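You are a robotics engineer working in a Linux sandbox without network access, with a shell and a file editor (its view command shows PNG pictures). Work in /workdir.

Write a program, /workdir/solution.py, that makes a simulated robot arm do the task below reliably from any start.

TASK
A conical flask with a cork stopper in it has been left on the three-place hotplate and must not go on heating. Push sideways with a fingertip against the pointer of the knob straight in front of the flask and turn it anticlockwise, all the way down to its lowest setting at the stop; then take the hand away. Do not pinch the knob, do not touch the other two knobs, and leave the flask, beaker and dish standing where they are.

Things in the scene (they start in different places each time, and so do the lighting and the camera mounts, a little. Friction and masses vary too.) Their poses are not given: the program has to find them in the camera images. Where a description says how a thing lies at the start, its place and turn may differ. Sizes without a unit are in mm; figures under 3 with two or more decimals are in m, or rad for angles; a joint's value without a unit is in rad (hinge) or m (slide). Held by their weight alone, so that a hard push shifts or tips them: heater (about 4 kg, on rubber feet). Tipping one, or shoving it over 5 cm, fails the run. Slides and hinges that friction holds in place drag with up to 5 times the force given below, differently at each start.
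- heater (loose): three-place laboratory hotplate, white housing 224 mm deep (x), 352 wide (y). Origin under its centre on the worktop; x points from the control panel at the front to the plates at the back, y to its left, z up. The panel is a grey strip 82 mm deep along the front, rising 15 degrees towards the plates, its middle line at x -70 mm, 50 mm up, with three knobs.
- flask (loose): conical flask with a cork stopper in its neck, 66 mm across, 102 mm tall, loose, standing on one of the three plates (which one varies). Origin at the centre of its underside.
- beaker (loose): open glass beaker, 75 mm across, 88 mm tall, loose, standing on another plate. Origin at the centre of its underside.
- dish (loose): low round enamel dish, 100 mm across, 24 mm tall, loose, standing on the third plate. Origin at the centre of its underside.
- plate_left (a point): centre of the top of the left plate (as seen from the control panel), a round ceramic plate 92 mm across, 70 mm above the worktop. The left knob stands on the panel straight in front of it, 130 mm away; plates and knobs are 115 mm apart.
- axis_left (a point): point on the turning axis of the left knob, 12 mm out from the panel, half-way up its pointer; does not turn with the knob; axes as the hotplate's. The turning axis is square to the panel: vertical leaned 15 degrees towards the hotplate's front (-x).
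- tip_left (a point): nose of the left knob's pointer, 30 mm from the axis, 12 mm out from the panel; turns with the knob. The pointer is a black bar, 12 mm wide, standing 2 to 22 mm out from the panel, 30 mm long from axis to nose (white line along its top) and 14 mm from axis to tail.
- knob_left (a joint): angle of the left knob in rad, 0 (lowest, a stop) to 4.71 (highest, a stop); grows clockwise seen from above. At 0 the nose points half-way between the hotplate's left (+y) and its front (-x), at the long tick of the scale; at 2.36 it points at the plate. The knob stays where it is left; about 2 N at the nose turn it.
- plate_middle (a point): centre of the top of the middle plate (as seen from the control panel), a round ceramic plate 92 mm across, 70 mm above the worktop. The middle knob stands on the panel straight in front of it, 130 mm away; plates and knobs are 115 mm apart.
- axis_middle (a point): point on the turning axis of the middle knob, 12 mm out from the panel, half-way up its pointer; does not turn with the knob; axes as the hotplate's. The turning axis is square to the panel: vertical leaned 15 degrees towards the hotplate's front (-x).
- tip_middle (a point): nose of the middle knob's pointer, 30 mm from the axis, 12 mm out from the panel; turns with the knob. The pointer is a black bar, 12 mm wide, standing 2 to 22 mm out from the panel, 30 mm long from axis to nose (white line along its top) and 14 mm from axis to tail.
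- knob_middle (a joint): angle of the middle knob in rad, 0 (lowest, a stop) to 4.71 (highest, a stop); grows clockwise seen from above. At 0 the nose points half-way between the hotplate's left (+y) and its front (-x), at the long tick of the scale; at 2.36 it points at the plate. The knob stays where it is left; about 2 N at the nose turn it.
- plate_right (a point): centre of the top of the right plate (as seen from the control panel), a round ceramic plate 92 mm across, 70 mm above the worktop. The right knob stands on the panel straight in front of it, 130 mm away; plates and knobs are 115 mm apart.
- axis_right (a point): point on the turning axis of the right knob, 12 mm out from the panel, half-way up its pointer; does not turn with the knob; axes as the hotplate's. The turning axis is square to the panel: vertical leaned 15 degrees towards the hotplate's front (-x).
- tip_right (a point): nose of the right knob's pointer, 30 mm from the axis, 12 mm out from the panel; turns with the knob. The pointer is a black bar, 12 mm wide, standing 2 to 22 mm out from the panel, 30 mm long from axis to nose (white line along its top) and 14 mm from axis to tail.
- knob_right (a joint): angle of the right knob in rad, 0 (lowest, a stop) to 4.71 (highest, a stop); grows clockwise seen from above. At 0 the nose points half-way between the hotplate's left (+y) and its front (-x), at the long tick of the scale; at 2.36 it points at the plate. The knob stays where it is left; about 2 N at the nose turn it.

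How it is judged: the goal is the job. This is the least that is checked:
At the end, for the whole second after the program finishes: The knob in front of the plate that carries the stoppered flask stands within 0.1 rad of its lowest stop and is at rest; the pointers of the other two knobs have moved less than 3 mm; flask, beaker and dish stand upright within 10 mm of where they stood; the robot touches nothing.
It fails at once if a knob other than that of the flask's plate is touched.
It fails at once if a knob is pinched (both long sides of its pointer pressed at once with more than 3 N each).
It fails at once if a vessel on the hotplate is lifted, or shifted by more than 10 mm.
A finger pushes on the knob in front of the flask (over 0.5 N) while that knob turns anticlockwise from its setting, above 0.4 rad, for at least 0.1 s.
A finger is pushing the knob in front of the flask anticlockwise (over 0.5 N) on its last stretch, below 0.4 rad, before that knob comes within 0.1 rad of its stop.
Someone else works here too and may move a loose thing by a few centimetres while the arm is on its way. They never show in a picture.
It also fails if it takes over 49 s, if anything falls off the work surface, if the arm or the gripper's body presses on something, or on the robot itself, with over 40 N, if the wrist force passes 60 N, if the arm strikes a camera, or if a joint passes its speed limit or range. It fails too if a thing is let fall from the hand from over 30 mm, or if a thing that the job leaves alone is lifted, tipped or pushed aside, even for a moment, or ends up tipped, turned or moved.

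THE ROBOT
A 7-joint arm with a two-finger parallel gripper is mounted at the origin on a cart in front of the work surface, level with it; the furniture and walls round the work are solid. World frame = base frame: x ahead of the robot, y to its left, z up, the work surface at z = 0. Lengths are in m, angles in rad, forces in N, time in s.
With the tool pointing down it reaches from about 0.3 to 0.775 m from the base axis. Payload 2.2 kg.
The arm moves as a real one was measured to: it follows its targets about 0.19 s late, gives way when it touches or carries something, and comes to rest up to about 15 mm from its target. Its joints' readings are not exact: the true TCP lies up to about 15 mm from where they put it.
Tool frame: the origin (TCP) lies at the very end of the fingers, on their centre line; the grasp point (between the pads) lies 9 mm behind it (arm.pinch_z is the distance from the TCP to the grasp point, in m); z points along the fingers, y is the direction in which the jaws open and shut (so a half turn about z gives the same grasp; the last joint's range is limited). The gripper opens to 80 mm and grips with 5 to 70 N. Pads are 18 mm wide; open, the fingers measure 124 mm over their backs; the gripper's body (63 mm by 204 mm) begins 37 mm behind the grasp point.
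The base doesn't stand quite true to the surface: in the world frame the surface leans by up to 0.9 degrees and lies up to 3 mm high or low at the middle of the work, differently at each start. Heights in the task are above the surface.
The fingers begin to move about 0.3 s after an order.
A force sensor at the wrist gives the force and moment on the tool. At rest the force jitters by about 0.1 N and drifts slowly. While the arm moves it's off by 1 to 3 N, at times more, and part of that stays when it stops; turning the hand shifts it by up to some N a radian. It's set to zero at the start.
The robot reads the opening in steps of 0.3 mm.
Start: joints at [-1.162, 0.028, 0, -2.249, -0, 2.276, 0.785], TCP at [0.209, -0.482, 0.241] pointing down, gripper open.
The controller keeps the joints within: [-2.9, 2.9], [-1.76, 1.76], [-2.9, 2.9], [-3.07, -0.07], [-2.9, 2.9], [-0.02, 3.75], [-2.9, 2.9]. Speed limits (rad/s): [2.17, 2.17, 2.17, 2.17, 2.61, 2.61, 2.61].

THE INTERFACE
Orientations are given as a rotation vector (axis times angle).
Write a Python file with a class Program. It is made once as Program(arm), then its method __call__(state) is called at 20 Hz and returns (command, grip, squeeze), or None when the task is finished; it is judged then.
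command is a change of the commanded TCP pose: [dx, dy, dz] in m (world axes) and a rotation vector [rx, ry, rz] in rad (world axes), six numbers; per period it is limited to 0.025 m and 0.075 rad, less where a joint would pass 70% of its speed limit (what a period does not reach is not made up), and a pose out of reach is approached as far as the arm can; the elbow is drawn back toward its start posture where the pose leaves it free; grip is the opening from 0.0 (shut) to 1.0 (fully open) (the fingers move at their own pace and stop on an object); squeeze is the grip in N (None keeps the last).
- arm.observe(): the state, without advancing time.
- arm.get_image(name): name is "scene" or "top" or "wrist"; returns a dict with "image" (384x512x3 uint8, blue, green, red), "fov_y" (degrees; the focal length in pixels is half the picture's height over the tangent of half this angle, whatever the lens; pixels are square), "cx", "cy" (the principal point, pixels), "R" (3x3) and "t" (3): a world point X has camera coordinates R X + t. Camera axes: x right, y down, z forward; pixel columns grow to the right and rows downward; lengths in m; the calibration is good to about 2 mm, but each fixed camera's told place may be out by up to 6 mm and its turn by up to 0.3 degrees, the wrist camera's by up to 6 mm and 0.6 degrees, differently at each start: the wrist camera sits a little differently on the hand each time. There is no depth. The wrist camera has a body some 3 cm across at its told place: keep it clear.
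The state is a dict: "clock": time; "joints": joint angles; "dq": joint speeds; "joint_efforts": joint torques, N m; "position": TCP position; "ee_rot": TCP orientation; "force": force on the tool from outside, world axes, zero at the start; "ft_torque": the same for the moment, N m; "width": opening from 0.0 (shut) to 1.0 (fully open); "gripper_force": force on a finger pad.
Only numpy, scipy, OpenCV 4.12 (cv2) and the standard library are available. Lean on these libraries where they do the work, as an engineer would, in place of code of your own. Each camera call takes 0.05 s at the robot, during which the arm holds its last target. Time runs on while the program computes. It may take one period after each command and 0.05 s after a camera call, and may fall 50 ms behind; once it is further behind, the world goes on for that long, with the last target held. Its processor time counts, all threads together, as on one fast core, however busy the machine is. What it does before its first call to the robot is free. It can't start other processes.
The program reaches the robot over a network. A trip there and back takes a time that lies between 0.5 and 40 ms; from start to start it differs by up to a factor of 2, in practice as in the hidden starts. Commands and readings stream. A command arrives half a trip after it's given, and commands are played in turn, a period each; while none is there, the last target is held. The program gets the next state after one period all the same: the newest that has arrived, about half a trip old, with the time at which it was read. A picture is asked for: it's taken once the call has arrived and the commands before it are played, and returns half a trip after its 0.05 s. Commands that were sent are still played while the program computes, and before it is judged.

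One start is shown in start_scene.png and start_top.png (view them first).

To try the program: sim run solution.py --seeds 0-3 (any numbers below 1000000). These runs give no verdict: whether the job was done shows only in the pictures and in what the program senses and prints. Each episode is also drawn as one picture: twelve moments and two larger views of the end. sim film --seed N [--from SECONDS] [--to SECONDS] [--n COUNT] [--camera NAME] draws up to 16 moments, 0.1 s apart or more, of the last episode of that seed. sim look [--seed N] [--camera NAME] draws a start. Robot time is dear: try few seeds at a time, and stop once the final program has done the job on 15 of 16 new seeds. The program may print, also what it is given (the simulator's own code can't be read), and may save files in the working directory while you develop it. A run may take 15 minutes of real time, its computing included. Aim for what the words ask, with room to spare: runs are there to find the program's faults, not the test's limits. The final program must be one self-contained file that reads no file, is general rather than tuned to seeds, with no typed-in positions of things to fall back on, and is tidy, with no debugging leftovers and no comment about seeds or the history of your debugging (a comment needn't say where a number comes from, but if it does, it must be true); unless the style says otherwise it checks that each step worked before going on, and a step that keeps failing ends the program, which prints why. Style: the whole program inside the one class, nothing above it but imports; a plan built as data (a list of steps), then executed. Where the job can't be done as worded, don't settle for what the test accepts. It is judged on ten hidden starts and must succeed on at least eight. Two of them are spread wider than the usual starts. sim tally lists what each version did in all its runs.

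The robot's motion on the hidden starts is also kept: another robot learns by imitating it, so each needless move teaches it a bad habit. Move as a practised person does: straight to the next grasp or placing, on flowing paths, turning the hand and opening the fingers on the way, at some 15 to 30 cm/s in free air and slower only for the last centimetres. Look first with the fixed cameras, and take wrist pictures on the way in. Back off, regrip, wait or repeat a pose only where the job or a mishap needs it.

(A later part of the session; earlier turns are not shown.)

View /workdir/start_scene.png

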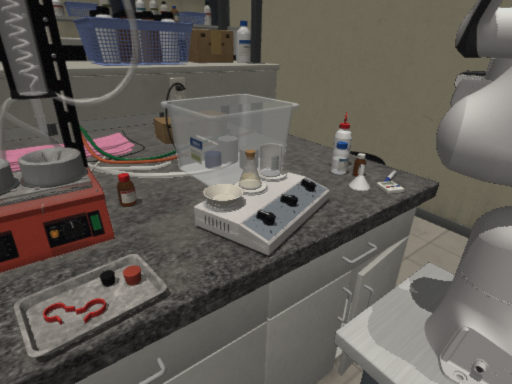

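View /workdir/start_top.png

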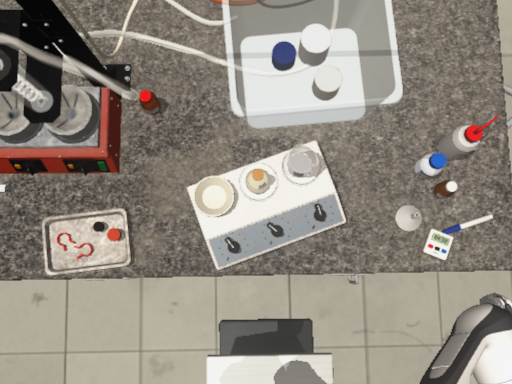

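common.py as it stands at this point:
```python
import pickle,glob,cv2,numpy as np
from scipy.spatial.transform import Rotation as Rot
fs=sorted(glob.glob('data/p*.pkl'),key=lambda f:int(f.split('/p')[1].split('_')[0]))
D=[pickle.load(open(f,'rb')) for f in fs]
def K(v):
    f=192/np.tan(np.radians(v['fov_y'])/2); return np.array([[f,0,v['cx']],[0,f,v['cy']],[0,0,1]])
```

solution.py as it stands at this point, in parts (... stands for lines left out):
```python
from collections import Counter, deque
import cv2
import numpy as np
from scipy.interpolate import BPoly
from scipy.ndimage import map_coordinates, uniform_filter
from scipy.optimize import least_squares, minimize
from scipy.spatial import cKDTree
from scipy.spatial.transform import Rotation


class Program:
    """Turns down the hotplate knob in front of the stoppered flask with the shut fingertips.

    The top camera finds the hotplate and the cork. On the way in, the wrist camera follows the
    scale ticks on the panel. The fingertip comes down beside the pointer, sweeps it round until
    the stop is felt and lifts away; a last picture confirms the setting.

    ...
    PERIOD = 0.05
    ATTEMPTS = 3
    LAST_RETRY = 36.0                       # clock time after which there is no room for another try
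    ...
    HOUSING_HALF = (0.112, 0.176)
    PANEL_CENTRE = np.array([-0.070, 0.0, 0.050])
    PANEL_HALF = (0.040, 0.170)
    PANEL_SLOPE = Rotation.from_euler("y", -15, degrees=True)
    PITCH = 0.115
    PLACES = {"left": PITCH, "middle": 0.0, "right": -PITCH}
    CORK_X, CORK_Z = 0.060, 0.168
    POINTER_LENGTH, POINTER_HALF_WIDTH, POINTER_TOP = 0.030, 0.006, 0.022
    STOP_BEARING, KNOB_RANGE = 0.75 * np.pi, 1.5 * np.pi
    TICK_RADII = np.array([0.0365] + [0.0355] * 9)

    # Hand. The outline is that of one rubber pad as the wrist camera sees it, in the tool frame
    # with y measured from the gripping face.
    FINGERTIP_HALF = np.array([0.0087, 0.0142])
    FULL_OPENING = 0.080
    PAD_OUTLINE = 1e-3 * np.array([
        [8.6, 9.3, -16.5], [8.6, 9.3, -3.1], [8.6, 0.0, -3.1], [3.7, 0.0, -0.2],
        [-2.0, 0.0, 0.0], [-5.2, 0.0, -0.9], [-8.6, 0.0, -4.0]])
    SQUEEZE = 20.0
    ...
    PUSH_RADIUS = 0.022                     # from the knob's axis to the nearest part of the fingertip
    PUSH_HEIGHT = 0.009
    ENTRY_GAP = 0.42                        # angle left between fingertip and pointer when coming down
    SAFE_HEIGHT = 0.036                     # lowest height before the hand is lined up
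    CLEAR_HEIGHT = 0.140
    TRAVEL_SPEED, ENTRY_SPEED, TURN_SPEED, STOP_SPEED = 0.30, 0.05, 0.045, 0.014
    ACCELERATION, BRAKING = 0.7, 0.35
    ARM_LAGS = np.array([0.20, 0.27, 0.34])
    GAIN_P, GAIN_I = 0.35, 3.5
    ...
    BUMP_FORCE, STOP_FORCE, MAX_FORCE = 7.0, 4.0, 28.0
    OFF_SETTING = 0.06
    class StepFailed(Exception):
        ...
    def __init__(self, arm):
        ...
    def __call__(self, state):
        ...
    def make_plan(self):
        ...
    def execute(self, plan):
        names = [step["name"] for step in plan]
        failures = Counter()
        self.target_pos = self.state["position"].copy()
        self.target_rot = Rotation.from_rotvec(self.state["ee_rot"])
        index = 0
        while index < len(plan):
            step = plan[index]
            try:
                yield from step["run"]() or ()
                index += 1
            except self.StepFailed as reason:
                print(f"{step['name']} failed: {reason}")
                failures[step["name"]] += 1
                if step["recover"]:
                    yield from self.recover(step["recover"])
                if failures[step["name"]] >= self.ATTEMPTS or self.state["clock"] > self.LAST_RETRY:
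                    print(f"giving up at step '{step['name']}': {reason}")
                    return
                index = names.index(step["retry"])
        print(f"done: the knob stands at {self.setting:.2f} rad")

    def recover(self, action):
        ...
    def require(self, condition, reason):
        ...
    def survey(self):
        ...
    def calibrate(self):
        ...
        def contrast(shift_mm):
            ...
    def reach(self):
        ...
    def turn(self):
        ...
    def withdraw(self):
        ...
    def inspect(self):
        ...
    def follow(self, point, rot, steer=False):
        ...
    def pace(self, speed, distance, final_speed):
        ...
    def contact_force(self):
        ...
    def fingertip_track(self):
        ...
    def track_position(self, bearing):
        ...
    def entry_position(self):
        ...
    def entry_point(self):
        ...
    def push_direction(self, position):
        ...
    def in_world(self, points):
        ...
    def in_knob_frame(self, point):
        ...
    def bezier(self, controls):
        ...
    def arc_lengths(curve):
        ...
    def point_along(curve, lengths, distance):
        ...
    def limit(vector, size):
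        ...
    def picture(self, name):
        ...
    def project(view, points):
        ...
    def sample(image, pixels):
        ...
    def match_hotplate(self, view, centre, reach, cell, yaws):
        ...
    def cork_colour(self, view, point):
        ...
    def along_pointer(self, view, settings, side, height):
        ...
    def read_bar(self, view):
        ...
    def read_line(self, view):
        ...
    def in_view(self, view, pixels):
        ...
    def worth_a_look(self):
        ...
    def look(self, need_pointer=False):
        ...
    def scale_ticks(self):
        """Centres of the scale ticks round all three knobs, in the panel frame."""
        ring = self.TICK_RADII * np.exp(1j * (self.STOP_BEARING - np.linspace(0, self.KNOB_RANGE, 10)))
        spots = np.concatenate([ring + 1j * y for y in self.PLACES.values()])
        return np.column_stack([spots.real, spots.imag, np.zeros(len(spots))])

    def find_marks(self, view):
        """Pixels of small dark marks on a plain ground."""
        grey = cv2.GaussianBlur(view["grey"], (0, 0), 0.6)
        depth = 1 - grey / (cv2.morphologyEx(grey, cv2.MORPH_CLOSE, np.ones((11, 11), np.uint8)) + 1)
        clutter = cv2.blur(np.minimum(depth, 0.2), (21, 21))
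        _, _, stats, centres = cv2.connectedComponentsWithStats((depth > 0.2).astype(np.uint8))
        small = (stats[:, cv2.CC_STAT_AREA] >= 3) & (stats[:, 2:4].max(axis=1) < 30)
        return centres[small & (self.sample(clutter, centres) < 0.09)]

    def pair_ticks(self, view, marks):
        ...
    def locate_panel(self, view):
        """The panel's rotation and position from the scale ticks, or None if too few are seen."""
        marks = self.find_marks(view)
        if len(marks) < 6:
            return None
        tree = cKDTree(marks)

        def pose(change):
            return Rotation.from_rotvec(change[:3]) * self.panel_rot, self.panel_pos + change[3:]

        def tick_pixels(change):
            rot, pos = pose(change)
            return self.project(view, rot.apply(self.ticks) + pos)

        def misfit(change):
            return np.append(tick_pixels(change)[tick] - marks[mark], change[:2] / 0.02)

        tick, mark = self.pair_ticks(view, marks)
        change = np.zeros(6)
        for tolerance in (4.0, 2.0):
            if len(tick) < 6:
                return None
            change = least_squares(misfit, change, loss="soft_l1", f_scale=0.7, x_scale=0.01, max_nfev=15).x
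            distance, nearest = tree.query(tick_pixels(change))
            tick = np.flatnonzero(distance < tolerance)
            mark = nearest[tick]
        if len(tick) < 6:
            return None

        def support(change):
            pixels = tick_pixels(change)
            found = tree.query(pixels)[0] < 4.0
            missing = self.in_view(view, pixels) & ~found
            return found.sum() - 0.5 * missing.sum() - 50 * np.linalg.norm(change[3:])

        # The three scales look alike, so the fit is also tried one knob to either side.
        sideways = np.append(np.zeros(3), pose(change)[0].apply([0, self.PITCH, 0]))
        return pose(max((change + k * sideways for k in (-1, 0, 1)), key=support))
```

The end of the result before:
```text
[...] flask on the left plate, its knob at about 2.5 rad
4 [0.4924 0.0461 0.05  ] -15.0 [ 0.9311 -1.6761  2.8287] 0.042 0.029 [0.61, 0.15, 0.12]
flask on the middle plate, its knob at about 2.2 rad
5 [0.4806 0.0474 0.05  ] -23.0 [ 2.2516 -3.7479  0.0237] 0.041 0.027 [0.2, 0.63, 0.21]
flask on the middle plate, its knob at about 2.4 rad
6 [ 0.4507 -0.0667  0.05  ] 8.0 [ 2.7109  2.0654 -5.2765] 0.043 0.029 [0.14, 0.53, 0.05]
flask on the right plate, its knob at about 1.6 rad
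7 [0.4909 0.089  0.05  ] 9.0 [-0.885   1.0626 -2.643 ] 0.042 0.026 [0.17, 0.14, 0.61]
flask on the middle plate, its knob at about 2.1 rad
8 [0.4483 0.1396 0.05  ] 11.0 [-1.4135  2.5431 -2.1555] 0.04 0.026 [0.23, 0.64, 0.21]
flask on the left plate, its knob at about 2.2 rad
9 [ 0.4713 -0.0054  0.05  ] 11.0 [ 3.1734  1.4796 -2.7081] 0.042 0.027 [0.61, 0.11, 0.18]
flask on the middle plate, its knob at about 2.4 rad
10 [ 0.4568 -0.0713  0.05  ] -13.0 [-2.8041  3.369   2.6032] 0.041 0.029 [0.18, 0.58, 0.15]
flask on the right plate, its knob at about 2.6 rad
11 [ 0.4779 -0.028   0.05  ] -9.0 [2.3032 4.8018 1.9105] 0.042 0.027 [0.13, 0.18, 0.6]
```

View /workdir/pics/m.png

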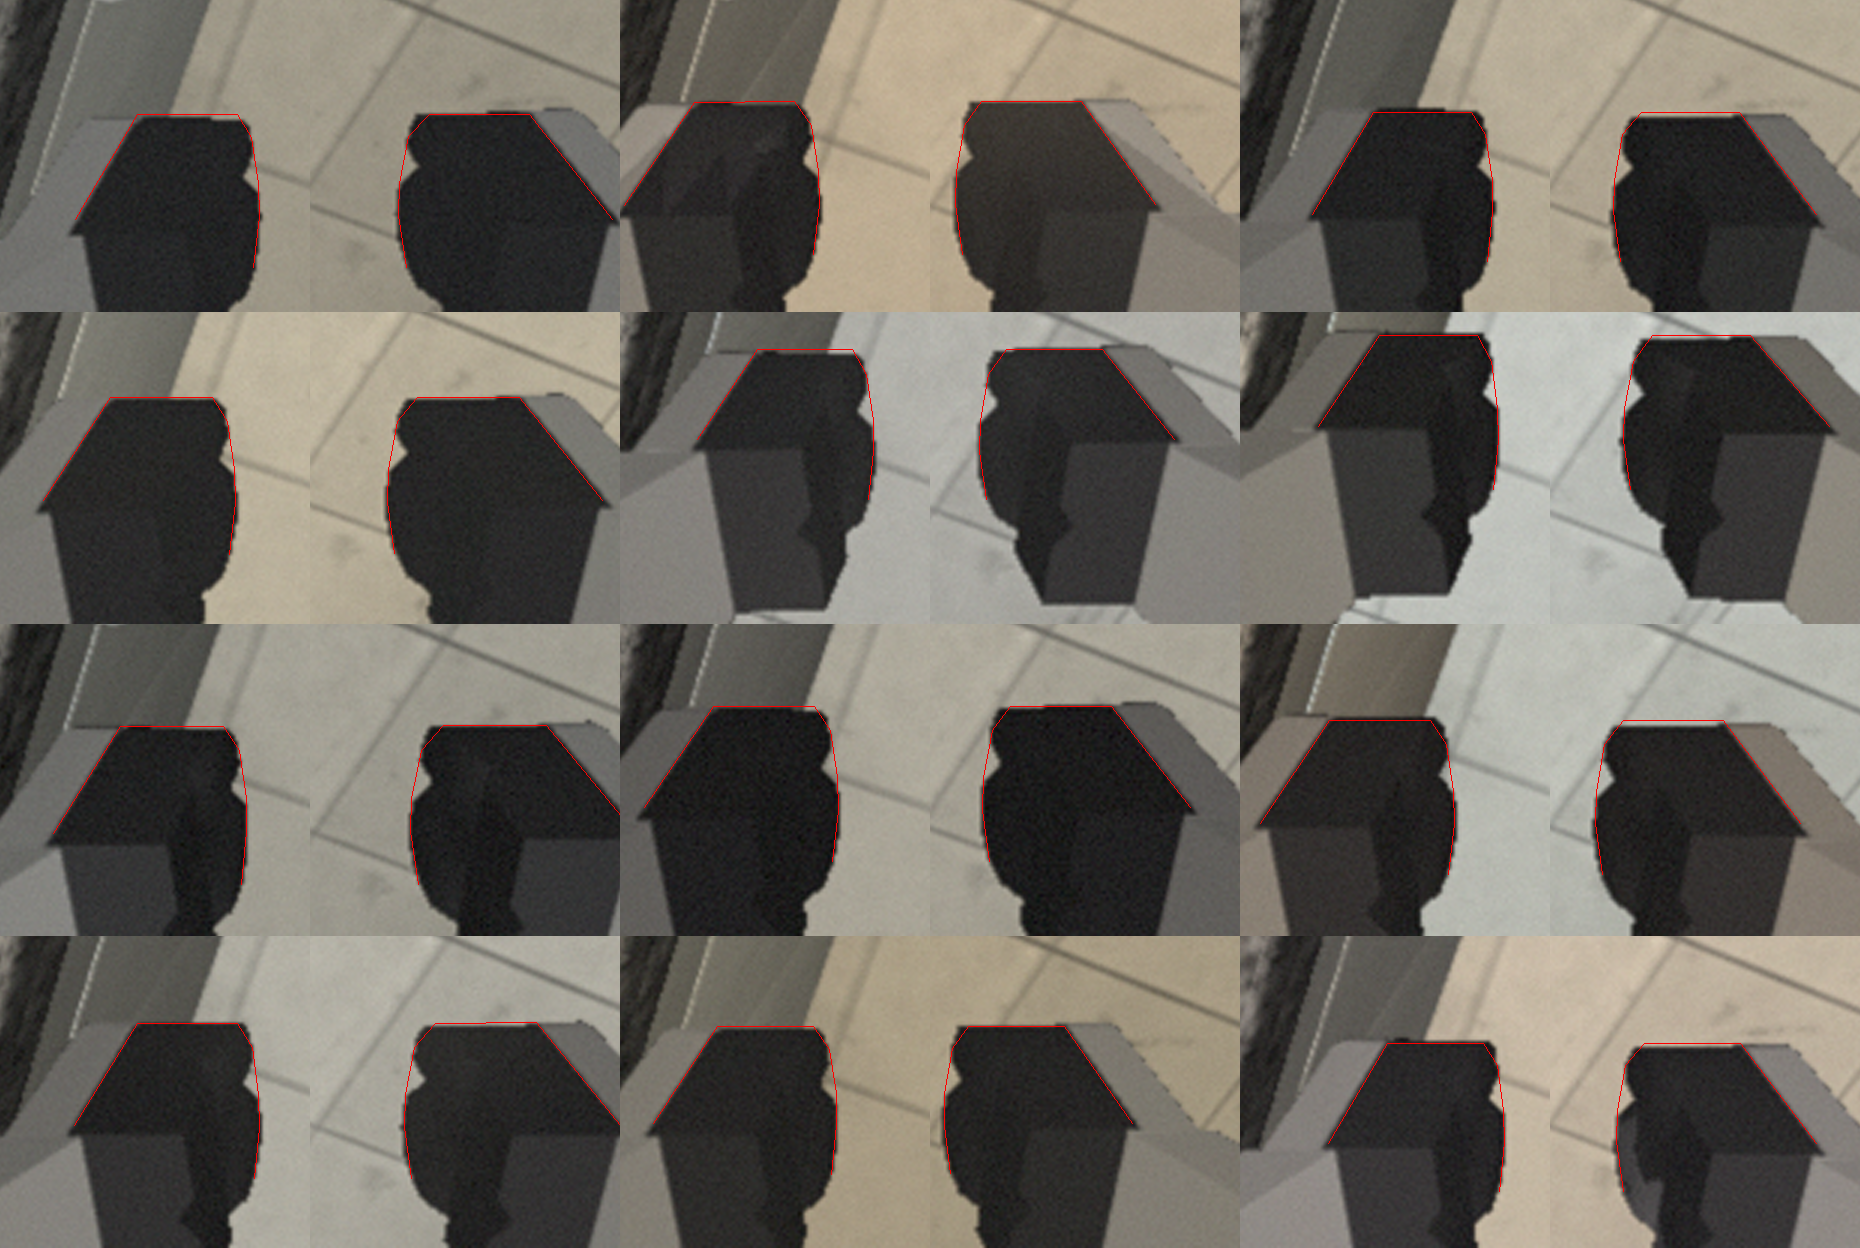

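```bash
cd /workdir; cat > t7.py <<'E'
from common import *
import time,sys
from solution import Program
from scipy.optimize import least_squares
from scipy.spatial import cKDTree
np.set_printoptions(suppress=True,linewidth=200,precision=4)
log,ims=pickle.load(open('data/e0.pkl','rb'))
class Arm:
    def get_image(s,n): return s.v
    def observe(s): return s.st
a=Arm();p=Program(a)
a.v,a.st=ims[1][1],ims[1][3];p.survey();a.v=ims[0][1];p.calibrate()
r0,p0=p.panel_rot,p.panel_pos
touch=[l[0]['position'] for l in log if 18<l[0]['clock']<18.3][0]
T=[];obs=[]
for n,v,_,st in ims[5:]:
    if n!='wrist':continue
    a.v,a.st=v,st;p.panel_rot,p.panel_pos=r0,p0;p.setting=-9
    t=time.process_time();ok=p.look();t=time.process_time()-t
    V=p.picture('wrist');m=p.find_marks(V)
    px=p.project(V,p.panel_rot.apply(p.ticks)+p.panel_pos); d,j=cKDTree(m).query(px)
    print(round(st['clock'],2),ok,round(t,3),len(m),(d<3).sum(),np.sqrt((d[d<3]**2).mean()).round(2),p.panel_pos*1000,(p.panel_rot*r0.inv()).as_rotvec(degrees=True).round(2),round(p.setting,3),'touch h',(p.in_knob_frame(touch)[2]*1000).round(1),'h',(p.in_knob_frame(st['position'])*1000).round())
    if ok: obs.append((V,np.flatnonzero(d<4),m[j[d<4]],p.panel_rot,p.panel_pos))
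    im=v['image'].copy()
    for q in m: cv2.circle(im,tuple(np.round(q).astype(int)),5,(0,255,0))
    for q in px: cv2.circle(im,tuple(np.round(q).astype(int)),1,(0,0,255),-1)
    T.append(im)
cv2.imwrite('pics/m.png',np.vstack([np.hstack(T[i:i+4]) for i in range(0,12,4)]))
def res(x):
    p.TICK_RADII=np.array([x[0]]+[x[1]]*9);tk=p.scale_ticks();o=[]
    for i,(V,k,m,r,pos) in enumerate(obs):
        c=x[2+6*i:8+6*i];o.append((p.project(V,(Rot.from_rotvec(c[:3])*r).apply(tk[k])+pos+c[3:])-m).ravel())
    return np.concatenate(o)
r=least_squares(res,np.r_[.0365,.0355,np.zeros(6*len(obs))],loss='soft_l1',f_scale=.5,x_scale=.01);print(r.x[:2]*1000,r.fun.std())
for i in range(0,len(p.track),12): print(p.track[i]*1000,np.degrees(p.track_bearing[i]).round())
E
python3 t7.py
```

View /workdir/pics/m.png

```text
flask on the middle plate, its knob at about 2.2 rad
2.17 True 0.021 116 9 0.36 [483.0671  42.4199  41.9678] [-0.28 -0.05  0.85] -9 touch h 11.0 h [   5. -254.  180.]
2.65 True 0.022 132 18 1.21 [485.2539  40.3933  50.488 ] [-0.13 -2.52  0.9 ] 2.171 touch h 2.8 h [   2. -124.  173.]
3.14 True 0.024 98 25 1.49 [487.0619  41.0004  53.2632] [-0.61 -2.5   0.98] 2.181 touch h 1.0 h [ -5. -34. 166.]
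4.47 True 0.023 95 27 1.31 [488.1588  41.1458  53.8725] [-0.98 -2.65  0.93] 2.199 touch h 1.0 h [ -4.   1. 160.]
5.56 True 0.024 101 27 1.31 [488.2652  41.1102  53.8752] [-0.9  -2.62  0.9 ] 2.197 touch h 1.0 h [ -5.   1. 160.]
6.64 True 0.023 109 27 1.3 [488.3713  41.1394  53.6766] [-1.01 -2.86  0.87] 2.201 touch h 1.3 h [ -4.   2. 161.]
6.92 True 0.023 99 27 1.31 [488.3601  41.1461  53.6904] [-0.97 -2.71  0.88] 2.202 touch h 1.3 h [ -5.   1. 160.]
7.26 True 0.021 96 27 1.31 [488.1158  41.3434  53.5753] [-0.88 -2.69  0.93] 2.196 touch h 1.2 h [ -3.  -2. 146.]
7.59 True 0.025 125 26 1.48 [487.6197  42.0036  53.0846] [-0.84 -2.68  1.  ] 2.2 touch h 1.4 h [  0.  -8. 116.]
7.92 True 0.029 140 20 1.71 [486.8392  42.2583  52.8212] [-0.42 -2.84  0.98] 2.189 touch h 1.0 h [  7. -15.  83.]
9.26 True 0.025 110 13 1.79 [486.0558  42.3679  53.0397] [-0.14 -2.62  0.96] 2.186 touch h 0.3 h [ 13. -20.  50.]
12.93 True 0.029 134 13 1.73 [486.6771  43.4594  52.1173] [ 1.33 -1.74  1.2 ] 2.162 touch h 0.0 h [-23.  23.  44.]
14.31 True 0.028 107 15 1.57 [487.3457  43.7348  53.1923] [-0.94 -1.75  1.17] 2.227 touch h 1.3 h [-6. 58. 40.]
18.54 False 0.021 71 0 nan [480.5647  47.3512  50.    ] [0. 0. 0.] -9 touch h 2.2 h [-2. 54.  2.]
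[34.4627 34.5031] 0.18975163492728564
[-13.3375  35.7057   9.    ] -213.0
[-18.9562  33.6554   9.    ] -208.0
[-23.8204  30.1756   9.    ] -200.0
[-27.5632  25.5108   9.    ] -190.0
[-29.9126  20.011    9.    ] -179.0
[-30.6999  14.0818   9.    ] -164.0
[-30.6944   8.0818   9.    ] -149.0
[-30.6889   2.0818   9.    ] -137.0
[-30.6835  -3.9182   9.    ] -128.0
[-30.678   -9.9182   9.    ] -125.0
[-30.6261 -15.9164   9.    ] -125.0
[-29.3595 -21.7619   9.    ] -121.0
[-26.5533 -27.0438   9.    ] -115.0
[-22.4352 -31.3809   9.    ] -105.0
[-17.2985 -34.4441   9.    ] -95.0
[-11.527  -36.0117   9.    ] -82.0
[ -5.5354 -36.1956   9.    ] -66.0
[  0.4646 -36.1913   9.    ] -53.0
[  6.4646 -36.1869   9.    ] -42.0
[ 12.4457 -35.8725   9.    ] -34.0
[ 18.1472 -34.0659   9.    ] -29.0
[ 23.1465 -30.783    9.    ] -22.0
[ 27.0841 -26.2811   9.    ] -12.0
[ 29.6544 -20.8807   9.    ] -1.0
[ 30.6812 -14.9889   9.    ] 14.0
[30.693  -8.9892  9.    ] 29.0
[30.693  -2.9892  9.    ] 41.0
[30.693   3.0108  9.    ] 50.0
[30.693   9.0108  9.    ] 55.0
[30.6801 15.0105  9.    ] 55.0
[29.6479 20.9014  9.    ] 58.0
[27.0718 26.2989  9.    ] 64.0
[23.1301 30.7972  9.    ] 73.0
[18.1278 34.0756  9.    ] 83.0
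[12.4244 35.876   9.    ] 96.0
[ 6.443  36.1869  9.    ] 112.0
[ 0.443  36.1913  9.    ] 125.0
[-5.557  36.1957  9.    ] 136.0
[-11.5485  36.0087   9.    ] 145.0
[-17.3185  34.4359   9.    ] 150.0
[-22.4519  31.3671   9.    ] 157.0
[-26.566   27.0263   9.    ] 166.0
[-29.3664  21.7414   9.    ] 177.0
[-30.6277  15.8948   9.    ] 191.0
[-30.6781   9.8965   9.    ] 207.0
[-30.6835   3.8965   9.    ] 219.0
[-30.689   -2.1035   9.    ] 229.0
[-30.6944  -8.1035   9.    ] 235.0
[-30.6999 -14.1035   9.    ] 235.0
[-29.9067 -20.0318   9.    ] 237.0
[-27.5523 -25.5295   9.    ] 243.0
[-23.8044 -30.1902   9.    ] 252.0
[-18.9371 -33.6655   9.    ] 262.0
/workdir/t7.py:22: RuntimeWarning: Mean of empty slice.
  print(round(st['clock'],2),ok,round(t,3),len(m),(d<3).sum(),np.sqrt((d[d<3]**2).mean()).round(2),p.panel_pos*1000,(p.panel_rot*r0.inv()).as_rotvec(degrees=True).round(2),round(p.setting,3),'touch h',(p.in_knob_frame(touch)[2]*1000).round(1),'h',(p.in_knob_frame(st['position'])*1000).round())
numpy/_core/_methods.py:144: RuntimeWarning: invalid value encountered in scalar divide
  ret = ret.dtype.type(ret / rcount)
```

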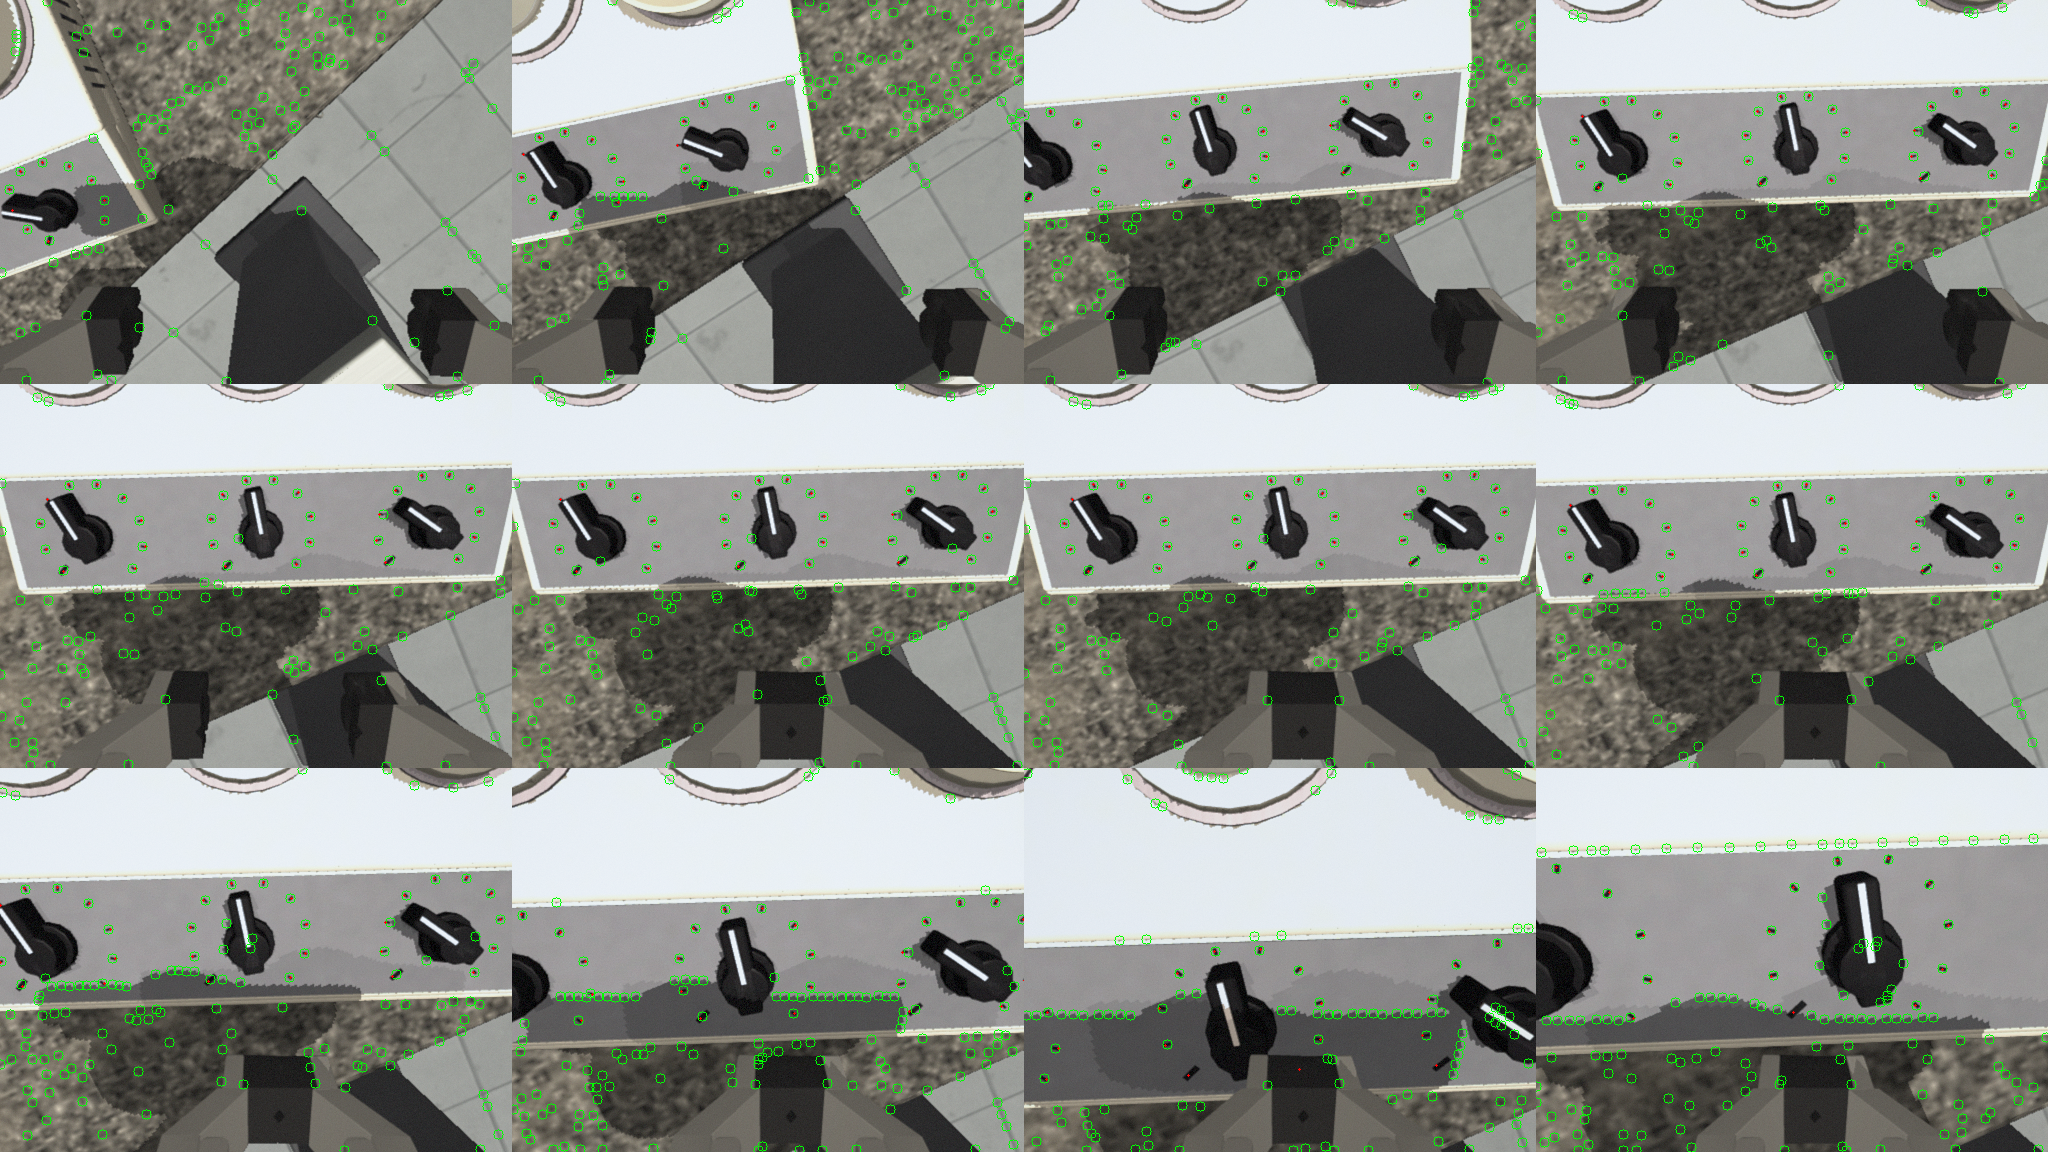

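```bash
cd /workdir; python3 - <<'E'
s=open('solution.py').read()
s=s.replace("TICK_RADII = np.array([0.0365] + [0.0355] * 9)","SCALE_RADIUS = 0.0345")
s=s.replace("self.TICK_RADII *","self.SCALE_RADIUS *")
s=s.replace('''        depth = 1 - grey / (cv2.morphologyEx(grey, cv2.MORPH_CLOSE, np.ones((11, 11), np.uint8)) + 1)
''','''        ground = cv2.morphologyEx(grey, cv2.MORPH_CLOSE, np.ones((11, 11), np.uint8)) + 1
        depth = 1 - grey / ground
        uneven = cv2.morphologyEx(ground, cv2.MORPH_GRADIENT, np.ones((7, 7), np.uint8)) / ground
''')
s=s.replace('''        return centres[small & (self.sample(clutter, centres) < 0.09)]''','''        return centres[small & (self.sample(clutter, centres) < 0.08) & (self.sample(uneven, centres) < 0.15)]''')
s=s.replace('''        for tolerance in (4.0, 2.0):
            if len(tick) < 6:
                return None
''','''        for tolerance in (4.0, 2.0, 1.2):
            if len(tick) < 5:
                return None
''')
s=s.replace('''        if len(tick) < 6:
            return None

        def support''','''        if len(tick) < 8 or np.linalg.norm(change[:2]) > 0.12:
            return None

        def support''')
open('solution.py','w').write(s)
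E
sed -i '/^def res/,$d' t7.py; python3 t7.py 2>/dev/null
cat > mkdbg.py <<'E'
s=open('solution.py').read()
s=s.replace('class Program:','class Base:').replace("                yield from step[\"run\"]() or ()","                self.stepname=step['name']\n                yield from step[\"run\"]() or ()")
s+='''
import pickle,os,time
class Program(Base):
    def __init__(s,arm):
        super().__init__(arm); s.log=[]; s.ims=[]; s.looks=[]
    def picture(s,n):
        v=super().picture(n); s.ims.append((n,{k:x for k,x in v.items() if k!='grey'},s.state)); return v
    def look(s,*a,**k):
        prior=(s.panel_rot,s.panel_pos)
        ok=super().look(*a,**k)
        s.looks.append((len(s.ims)-1,ok,prior,s.panel_rot,s.panel_pos,s.setting))
        print('look t=%.2f'%s.state['clock'],ok,(s.in_world([0,0,0])*1000).round(1),'yaw %.1f'%s.panel_rot.as_euler('ZYX',degrees=True)[0],'set %.3f'%s.setting,'tcp',(s.in_knob_frame(s.state['position'])*1000).round())
        return ok
    def __call__(s,st):
        r=super().__call__(st)
        if s.trail: s.log.append(dict(st=s.state,step=s.stepname,ref=np.array(s.trail[-1][1:]),cmd=s.target_pos,err=s.error,f=s.contact_force(),drag=s.drag))
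        if r is None:
            n=len([f for f in os.listdir('/workdir/data') if f[0]=='r'])
            name='r%d_%d'%(n,time.time_ns()%1000)
            pickle.dump(dict(log=s.log,ims=s.ims,looks=s.looks,knob_y=s.knob_y,mount=s.mount_error,row=s.finger_row),open('/workdir/data/%s.pkl'%name,'wb')); print(name,'drag %.1f'%s.drag)
        return r
'''
open('dbg.py','w').write(s)
E
cat > show.py <<'E'
import pickle,sys,glob,numpy as np
np.set_printoptions(suppress=True,linewidth=200,precision=1,sign=' ',floatmode='fixed')
d=pickle.load(open(glob.glob(f'data/{sys.argv[1]}_*.pkl')[0],'rb'));k=int(sys.argv[2])
L=[l for l in d['looks'] if d['ims'][l[0]][2]['clock']<=[x['st']['clock'] for x in d['log'] if x['step']=='reach'][-1]][-1]
r,p=L[3],L[4]; kf=lambda x:1000*(r.inv().apply(x-p)-[0,d['knob_y'],0])
prev=None
for l in d['log'][::k]:
    st=l['st'];v=0 if prev is None else np.linalg.norm(st['position']-prev['position'])/max(st['clock']-prev['clock'],1e-3);prev=st
    x=kf(st['position']);rho=np.linalg.norm(np.maximum(abs(x[:2])-[8.7,14.2],0))
    print('%.2f %-8s'%(st['clock'],l['step']),'pos',x,'rho %.1f'%rho,'v %.0f'%(v*1000),'err',1000*r.inv().apply(l['err']),'cmd-pos',kf(l['cmd'])-x,'F',r.inv().apply(l['f']))
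E
python3 mkdbg.py; sim run dbg.py --seeds 5; python3 show.py r0 2
```

```text
flask on the middle plate, its knob at about 2.2 rad
2.17 True 0.022 46 9 0.14 [481.4133  37.7074  50.3182] [-0.13  0.1   0.89] -9 touch h 2.9 h [   2. -249.  173.]
2.65 True 0.022 50 18 0.19 [485.115   39.6655  53.0767] [-0.09 -0.28  0.91] 2.194 touch h 0.8 h [  -6. -125.  169.]
3.14 True 0.024 46 26 0.33 [487.1945  40.9998  54.7822] [-0.05 -0.11  0.96] 2.186 touch h -0.5 h [-13. -35. 164.]
4.47 True 0.022 39 28 0.18 [488.2232  41.0772  55.4541] [-0.03 -0.47  0.94] 2.184 touch h -0.9 h [-12.   1. 159.]
5.56 True 0.023 47 28 0.15 [488.3205  41.0336  55.4928] [ 0.06 -0.39  0.91] 2.182 touch h -1.0 h [-12.   2. 159.]
6.64 True 0.024 52 28 0.17 [488.404   40.9703  55.3874] [ 0.06 -0.5   0.9 ] 2.18 touch h -0.9 h [-12.   2. 159.]
6.92 True 0.024 49 28 0.17 [488.4098  40.9944  55.3746] [ 0.05 -0.43  0.91] 2.183 touch h -0.9 h [-12.   1. 158.]
7.26 True 0.024 54 28 0.15 [488.1984  41.2581  55.14  ] [ 0.05 -0.51  0.94] 2.181 touch h -0.8 h [-10.  -2. 144.]
7.59 True 0.02 40 25 0.24 [487.7874  41.8328  54.5104] [ 0.02 -0.53  1.01] 2.185 touch h -0.3 h [ -5.  -8. 115.]
7.92 True 0.023 55 22 0.25 [487.0683  42.0913  53.8629] [ 0.2  -0.39  1.05] 2.183 touch h -0.0 h [  2. -16.  82.]
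9.26 True 0.019 36 14 0.71 [486.2863  42.3148  53.4003] [ 0.16 -0.34  1.13] 2.187 touch h 0.2 h [ 10. -21.  50.]
12.93 True 0.022 47 14 0.33 [486.9806  43.4422  54.0033] [ 0.6  -0.23  1.19] 2.173 touch h -0.7 h [-25.  22.  42.]
14.31 True 0.02 38 16 0.46 [487.5559  43.1696  54.2208] [ 0.25 -0.5   1.14] 2.176 touch h -0.4 h [-8. 59. 39.]
18.54 True 0.025 36 8 0.12 [487.387   43.9702  54.2831] [ 0.14 -0.35  1.24] -9 touch h -0.5 h [-9. 55. -0.]
seed 5: ran (8.8 s)
  peaks (forces smoothed over 0.04 s; joint_speed as a share of its limit): {'wrist_N': 11.31, 'joint_speed': 0.64}
  printed:
    flask on the middle plate, its knob at about 2.2 rad
    look t=2.23 True [485.9  41.3  53.4] yaw -22.1 set 2.189 tcp [   9. -100.  130.]
    look t=2.62 True [486.3  41.8  53.2] yaw -21.9 set 2.190 tcp [ 19. -57.  93.]
    look t=3.00 True [485.8  41.1  52.7] yaw -22.0 set 2.190 tcp [ 30. -34.  46.]
    look t=7.48 True [488.8  42.1  55.3] yaw -22.1 set 0.002 tcp [-25.  33. 140.]
    done: the knob stands at 0.00 rad
    r0_825 drag 6.0
seed 5 drawn, picture: /workdir/pics/film_14_5.png
1 run
0.15 reach    pos [  -8.2 -588.0  201.0] rho 573.8 v 0 err [ 0.1  1.7 -0.1] cmd-pos [ 0.1  1.7 -0.1] F [-0.0 -0.1  0.1]
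0.25 reach    pos [  -8.2 -588.0  201.0] rho 573.8 v 0 err [ 0.1  1.7 -0.1] cmd-pos [ 0.5 10.5 -0.4] F [ 0.1 -0.1 -0.1]
0.35 reach    pos [  -8.1 -587.9  200.9] rho 573.7 v 2 err [-0.0  1.6 -0.0] cmd-pos [ 1.1 26.1 -1.1] F [-0.2 -0.0  0.1]
0.45 reach    pos [  -7.1 -585.9  200.1] rho 571.7 v 24 err [-0.8  3.3  0.7] cmd-pos [ 1.2 46.8 -1.4] F [-0.2 -0.4  0.3]
0.55 reach    pos [  -5.6 -578.1  197.4] rho 563.9 v 84 err [-1.9  5.8  2.8] cmd-pos [ 1.1 67.9 -0.3] F [-0.1 -0.6  0.0]
0.65 reach    pos [  -3.4 -562.0  194.3] rho 547.8 v 166 err [-3.2  7.5  5.2] cmd-pos [  0.3  81.7   1.0] F [ 0.2 -0.0  0.0]
0.75 reach    pos [   0.4 -538.3  191.4] rho 524.1 v 241 err [-5.8  8.4  6.8] cmd-pos [-2.0 87.9  1.7] F [-0.1  0.2 -0.2]
0.85 reach    pos [   4.8 -508.8  188.8] rho 494.6 v 299 err [-8.8  7.6  7.7] cmd-pos [-5.0 88.3  1.8] F [ 0.7  0.2 -0.5]
0.95 reach    pos [   8.3 -476.7  186.8] rho 462.5 v 324 err [-11.0   5.4   7.8] cmd-pos [-7.2 86.0  1.1] F [ 0.1  0.6  0.7]
1.05 reach    pos [  10.5 -444.6  185.0] rho 430.4 v 322 err [-11.7   3.2   7.4] cmd-pos [-8.0 83.7 -0.3] F [-0.6 -0.3  0.2]
1.15 reach    pos [  11.6 -413.3  183.0] rho 399.2 v 314 err [-11.4   1.7   6.8] cmd-pos [-7.7 82.2 -1.9] F [ 0.3  0.1  0.5]
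1.25 reach    pos [  12.2 -382.7  180.7] rho 368.5 v 308 err [-10.6   0.9   6.2] cmd-pos [-6.9 81.2 -3.6] F [-0.3 -0.2  0.0]
1.35 reach    pos [  12.7 -352.3  177.8] rho 338.1 v 306 err [-9.8  0.3  5.8] cmd-pos [-6.1 80.4 -5.3] F [-0.1 -0.4 -0.8]
1.45 reach    pos [  13.3 -321.9  174.6] rho 307.8 v 305 err [-9.0 -0.3  5.4] cmd-pos [-5.3 79.6 -7.3] F [ 0.5  0.0 -0.5]
1.55 reach    pos [  13.9 -291.7  170.9] rho 277.6 v 304 err [-8.2 -0.8  4.8] cmd-pos [-4.6 78.7 -9.7] F [ 0.1  0.5 -0.3]
1.65 reach    pos [  14.4 -261.8  166.8] rho 247.6 v 303 err [-7.4 -1.2  4.1] cmd-pos [ -3.8  77.9 -12.7] F [-0.1  0.5 -0.0]
1.75 reach    pos [  14.8 -232.2  162.4] rho 218.0 v 299 err [-6.4 -1.4  3.0] cmd-pos [ -2.8  77.1 -16.6] F [ 0.2 -0.7  0.8]
1.85 reach    pos [  14.7 -203.2  158.8] rho 189.1 v 291 err [-5.0 -1.0  0.2] cmd-pos [ -1.5  76.4 -22.9] F [ 0.4  0.1 -0.5]
1.95 reach    pos [  14.7 -174.3  154.5] rho 160.2 v 292 err [-3.6 -1.0 -3.0] cmd-pos [ -0.3  74.7 -30.6] F [-0.3 -0.1  0.6]
2.05 reach    pos [  14.2 -146.3  148.3] rho 132.2 v 287 err [-1.9 -0.4 -5.6] cmd-pos [  1.1  69.9 -37.7] F [ 0.8  0.3  0.2]
2.23 reach    pos [ 10.2 -99.6 130.4] rho 85.5 v 273 err [ 4.3  2.5 -8.4] cmd-pos [ 10.6  41.4 -36.3] F [-0.6  0.2 -0.4]
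2.33 reach    pos [  8.0 -78.5 119.1] rho 64.3 v 241 err [ 7.6  2.7 -9.5] cmd-pos [ 20.2  34.4 -43.4] F [-0.7  0.8 -0.6]
2.43 reach    pos [  9.0 -67.6 110.1] rho 53.4 v 142 err [ 8.6  4.3 -9.6] cmd-pos [ 24.5  33.7 -52.0] F [-0.2 -0.8 -0.0]
2.62 reach    pos [ 19.4 -55.5  93.3] rho 42.7 v 127 err [  4.2  10.0 -12.6] cmd-pos [ 16.3  30.6 -52.0] F [ 0.2  0.2  0.4]
2.72 reach    pos [ 25.4 -49.0  81.4] rho 38.6 v 148 err [ -0.0  11.5 -13.6] cmd-pos [ 10.0  31.5 -55.2] F [ 0.1  0.2 -0.1]
2.82 reach    pos [ 28.8 -44.7  69.5] rho 36.5 v 131 err [ -2.9  11.2 -10.1] cmd-pos [  5.1  32.5 -53.7] F [ 0.5 -0.5  0.3]
3.00 reach    pos [ 29.6 -33.7  45.8] rho 28.6 v 143 err [-3.2  4.3 -0.2] cmd-pos [  2.5  23.0 -32.2] F [ 0.4 -0.5 -0.3]
3.10 reach    pos [ 27.1 -27.2  34.2] rho 22.6 v 135 err [-0.6 -1.0  5.2] cmd-pos [  4.9  15.1 -19.6] F [-0.6  0.6 -0.1]
3.20 reach    pos [ 25.3 -23.0  27.3] rho 18.7 v 83 err [ 1.2 -5.0  9.4] cmd-pos [  7.5   8.7 -13.8] F [ 0.1  0.4 -0.1]
3.30 reach    pos [ 25.0 -22.4  25.0] rho 18.3 v 24 err [ 1.2 -5.9 10.9] cmd-pos [  8.3   5.8 -12.1] F [-0.4  0.3  0.5]
3.40 reach    pos [ 26.0 -23.9  24.3] rho 19.9 v 20 err [ 0.2 -4.3  8.6] cmd-pos [  7.3   6.1 -13.4] F [-0.4  0.1  0.2]
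3.50 reach    pos [ 27.2 -26.2  23.5] rho 22.1 v 27 err [-1.1 -1.7  4.5] cmd-pos [  5.6   8.1 -16.5] F [-0.3 -0.1 -0.2]
3.60 reach    pos [ 28.4 -28.5  22.7] rho 24.3 v 26 err [-2.2  0.8  0.3] cmd-pos [  3.5  11.0 -21.1] F [-0.7  0.1  0.2]
3.70 turn     pos [ 29.0 -30.1  21.7] rho 25.7 v 20 err [-2.8  2.5 -3.6] cmd-pos [  2.5  14.8 -22.5] F [-0.1  0.3  0.3]
3.80 turn     pos [ 28.1 -30.6  19.4] rho 25.4 v 25 err [-1.9  3.1 -6.3] cmd-pos [  4.6  20.0 -22.9] F [-0.0 -0.3  0.3]
3.90 turn     pos [ 26.4 -29.8  16.2] rho 23.7 v 36 err [-0.0  2.6 -6.3] cmd-pos [  7.8  24.4 -22.2] F [-0.7 -0.0 -0.2]
4.00 turn     pos [ 25.9 -27.1  13.3] rho 21.5 v 40 err [ 1.6  1.7 -4.3] cmd-pos [  9.7  26.6 -20.8] F [-0.2  0.1  0.1]
4.10 turn     pos [ 26.8 -22.6  10.9] rho 19.9 v 52 err [ 2.4  0.7 -1.9] cmd-pos [  9.8  26.7 -18.7] F [-0.5 -0.0  0.5]
4.20 turn     pos [ 28.3 -17.2   8.9] rho 19.9 v 59 err [ 1.9 -0.4  0.1] cmd-pos [  9.0  25.5 -16.4] F [-0.9 -1.2  1.7]
4.30 turn     pos [ 29.1 -14.8   8.0] rho 20.4 v 27 err [ 1.5  1.7  1.0] cmd-pos [  8.7  28.2 -14.9] F [-2.2 -4.1  3.7]
4.40 turn     pos [ 29.4 -13.1   8.0] rho 20.7 v 17 err [ 1.3  4.5  1.0] cmd-pos [  8.9  33.0 -14.4] F [-1.7 -4.4  3.0]
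4.50 turn     pos [ 29.4 -10.4   8.0] rho 20.7 v 27 err [ 1.3  6.3  1.0] cmd-pos [  9.3  37.4 -14.0] F [-1.9 -5.1  1.9]
4.60 turn     pos [30.0 -6.3  8.0] rho 21.3 v 42 err [ 0.7  6.7  1.0] cmd-pos [  9.0  40.3 -13.6] F [-0.8 -5.6  1.1]
4.70 turn     pos [ 31.7   0.0   8.2] rho 23.0 v 65 err [-1.0  4.9  0.8] cmd-pos [  6.6  40.2 -13.5] F [ 0.1 -4.8  0.7]
4.80 turn     pos [ 33.7   9.2   8.8] rho 25.0 v 94 err [-3.0  0.2  0.2] cmd-pos [  2.2  35.1 -14.1] F [-0.5 -0.6 -0.3]
4.90 turn     pos [ 33.6  22.1   9.6] rho 26.1 v 130 err [-2.9 -8.2 -0.6] cmd-pos [ -0.8  22.3 -15.3] F [-0.1  0.6  0.2]
5.00 turn     pos [ 33.3  30.6   9.8] rho 29.5 v 84 err [ -3.1 -12.2  -0.8] cmd-pos [ -4.3  12.2 -15.9] F [ 1.1 -0.7  0.5]
5.10 turn     pos [ 32.7  32.9   9.4] rho 30.4 v 25 err [ -3.8 -10.3  -0.4] cmd-pos [ -8.5   9.0 -15.6] F [ 1.5 -0.3  1.8]
5.20 turn     pos [ 32.5  32.8   9.1] rho 30.2 v 4 err [-5.8 -6.2 -0.1] cmd-pos [-14.3   9.6 -15.2] F [ 2.7  0.6  3.4]
5.30 turn     pos [ 32.2  32.9   8.8] rho 30.0 v 4 err [-8.4 -2.9  0.2] cmd-pos [-21.6  10.4 -14.9] F [ 4.1  0.6  3.9]
5.40 turn     pos [ 31.5  33.6   8.7] rho 30.0 v 10 err [-11.2  -0.9   0.3] cmd-pos [-29.7  10.2 -14.7] F [ 4.6  0.4  4.1]
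5.50 turn     pos [ 29.1  35.9   8.8] rho 29.8 v 33 err [-12.8  -1.2   0.2] cmd-pos [-35.9   7.7 -14.6] F [ 6.1  1.1  5.6]
5.60 turn     pos [ 24.6  39.3   9.0] rho 29.7 v 57 err [-12.6  -3.5   0.0] cmd-pos [-38.7   3.0 -14.8] F [ 7.2  2.3  5.2]
5.70 turn     pos [ 17.5  42.5   9.0] rho 29.6 v 78 err [-9.6 -6.3 -0.0] cmd-pos [-37.1  -2.8 -14.9] F [ 6.7  2.8  5.2]
5.80 turn     pos [  8.8  43.8   8.6] rho 29.6 v 88 err [-4.4 -7.6  0.4] cmd-pos [-31.1  -7.2 -14.3] F [ 5.4  2.5  6.8]
5.90 turn     pos [  0.6  42.7   8.4] rho 28.5 v 83 err [ 1.1 -6.5  0.6] cmd-pos [-23.9  -7.4 -14.0] F [ 4.4  2.6  7.0]
6.00 turn     pos [-5.9 40.0  8.3] rho 25.8 v 70 err [ 5.4 -3.8  0.7] cmd-pos [-18.9  -4.7 -13.9] F [ 3.6  2.8  6.3]
6.10 turn     pos [-6.8 39.4  8.9] rho 25.2 v 13 err [ 4.7 -3.2  0.1] cmd-pos [-19.4  -4.1 -14.5] F [ 6.7  6.5 -0.1]
6.20 turn     pos [-6.9 39.4  9.2] rho 25.2 v 3 err [ 3.3 -3.2 -0.2] cmd-pos [-20.7  -4.1 -14.8] F [ 7.6  6.6 -2.5]
6.30 withdraw pos [-6.9 39.4  9.2] rho 25.2 v 1 err [ 2.0 -3.2 -0.2] cmd-pos [-12.2  -1.0  -9.8] F [ 8.3  6.7 -2.7]
6.40 withdraw pos [-7.0 39.5  9.3] rho 25.3 v 1 err [ 0.6 -3.3 -0.3] cmd-pos [-0.1  3.4  1.1] F [ 8.4  6.2 -3.6]
6.50 withdraw pos [-6.5 40.0  9.4] rho 25.8 v 7 err [-8.0 -2.9 -6.1] cmd-pos [-0.1  3.7 25.0] F [ 4.0  2.3 -1.2]
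6.60 withdraw pos [-5.7 40.5 10.2] rho 26.3 v 12 err [-9.5 -0.6 -7.0] cmd-pos [-4.9  2.4 48.8] F [-0.1  0.4 -1.3]
6.70 withdraw pos [-5.0 41.6 17.4] rho 27.4 v 74 err [-3.1  1.2  1.3] cmd-pos [-9.5  0.5 62.6] F [-0.3  0.5 -0.6]
6.80 withdraw pos [-4.2 43.3 34.6] rho 29.1 v 172 err [-3.7  0.0  7.1] cmd-pos [-13.9  -2.0  63.3] F [-0.3 -0.2 -0.9]
6.90 withdraw pos [-4.7 44.5 57.8] rho 30.3 v 233 err [-7.1 -1.9  7.2] cmd-pos [-16.4  -3.9  54.6] F [-0.2  0.5 -0.9]
7.00 withdraw pos [-7.2 44.6 81.7] rho 30.4 v 240 err [-8.4 -2.8  3.5] cmd-pos [-16.2  -4.5  42.0] F [ 0.2  0.8  0.4]
7.10 withdraw pos [-10.9  43.0 102.4] rho 28.9 v 211 err [-8.1 -1.9 -0.4] cmd-pos [-14.3  -3.3  29.5] F [-0.5  0.1  0.9]
7.20 withdraw pos [-14.7  40.4 118.4] rho 26.8 v 167 err [-7.1  0.2 -2.9] cmd-pos [-11.6  -0.8  18.5] F [-1.1  0.4  1.3]
7.30 withdraw pos [-17.9  37.7 130.1] rho 25.2 v 124 err [-6.0  2.3 -4.2] cmd-pos [-8.9  1.7  9.4] F [-0.5 -0.1  0.8]
7.48 inspect  pos [-22.0  34.8 142.3] rho 24.6 v 72 err [-5.5  3.2 -4.6] cmd-pos [-4.9  4.6 -2.3] F [-0.1  0.4  0.7]
```

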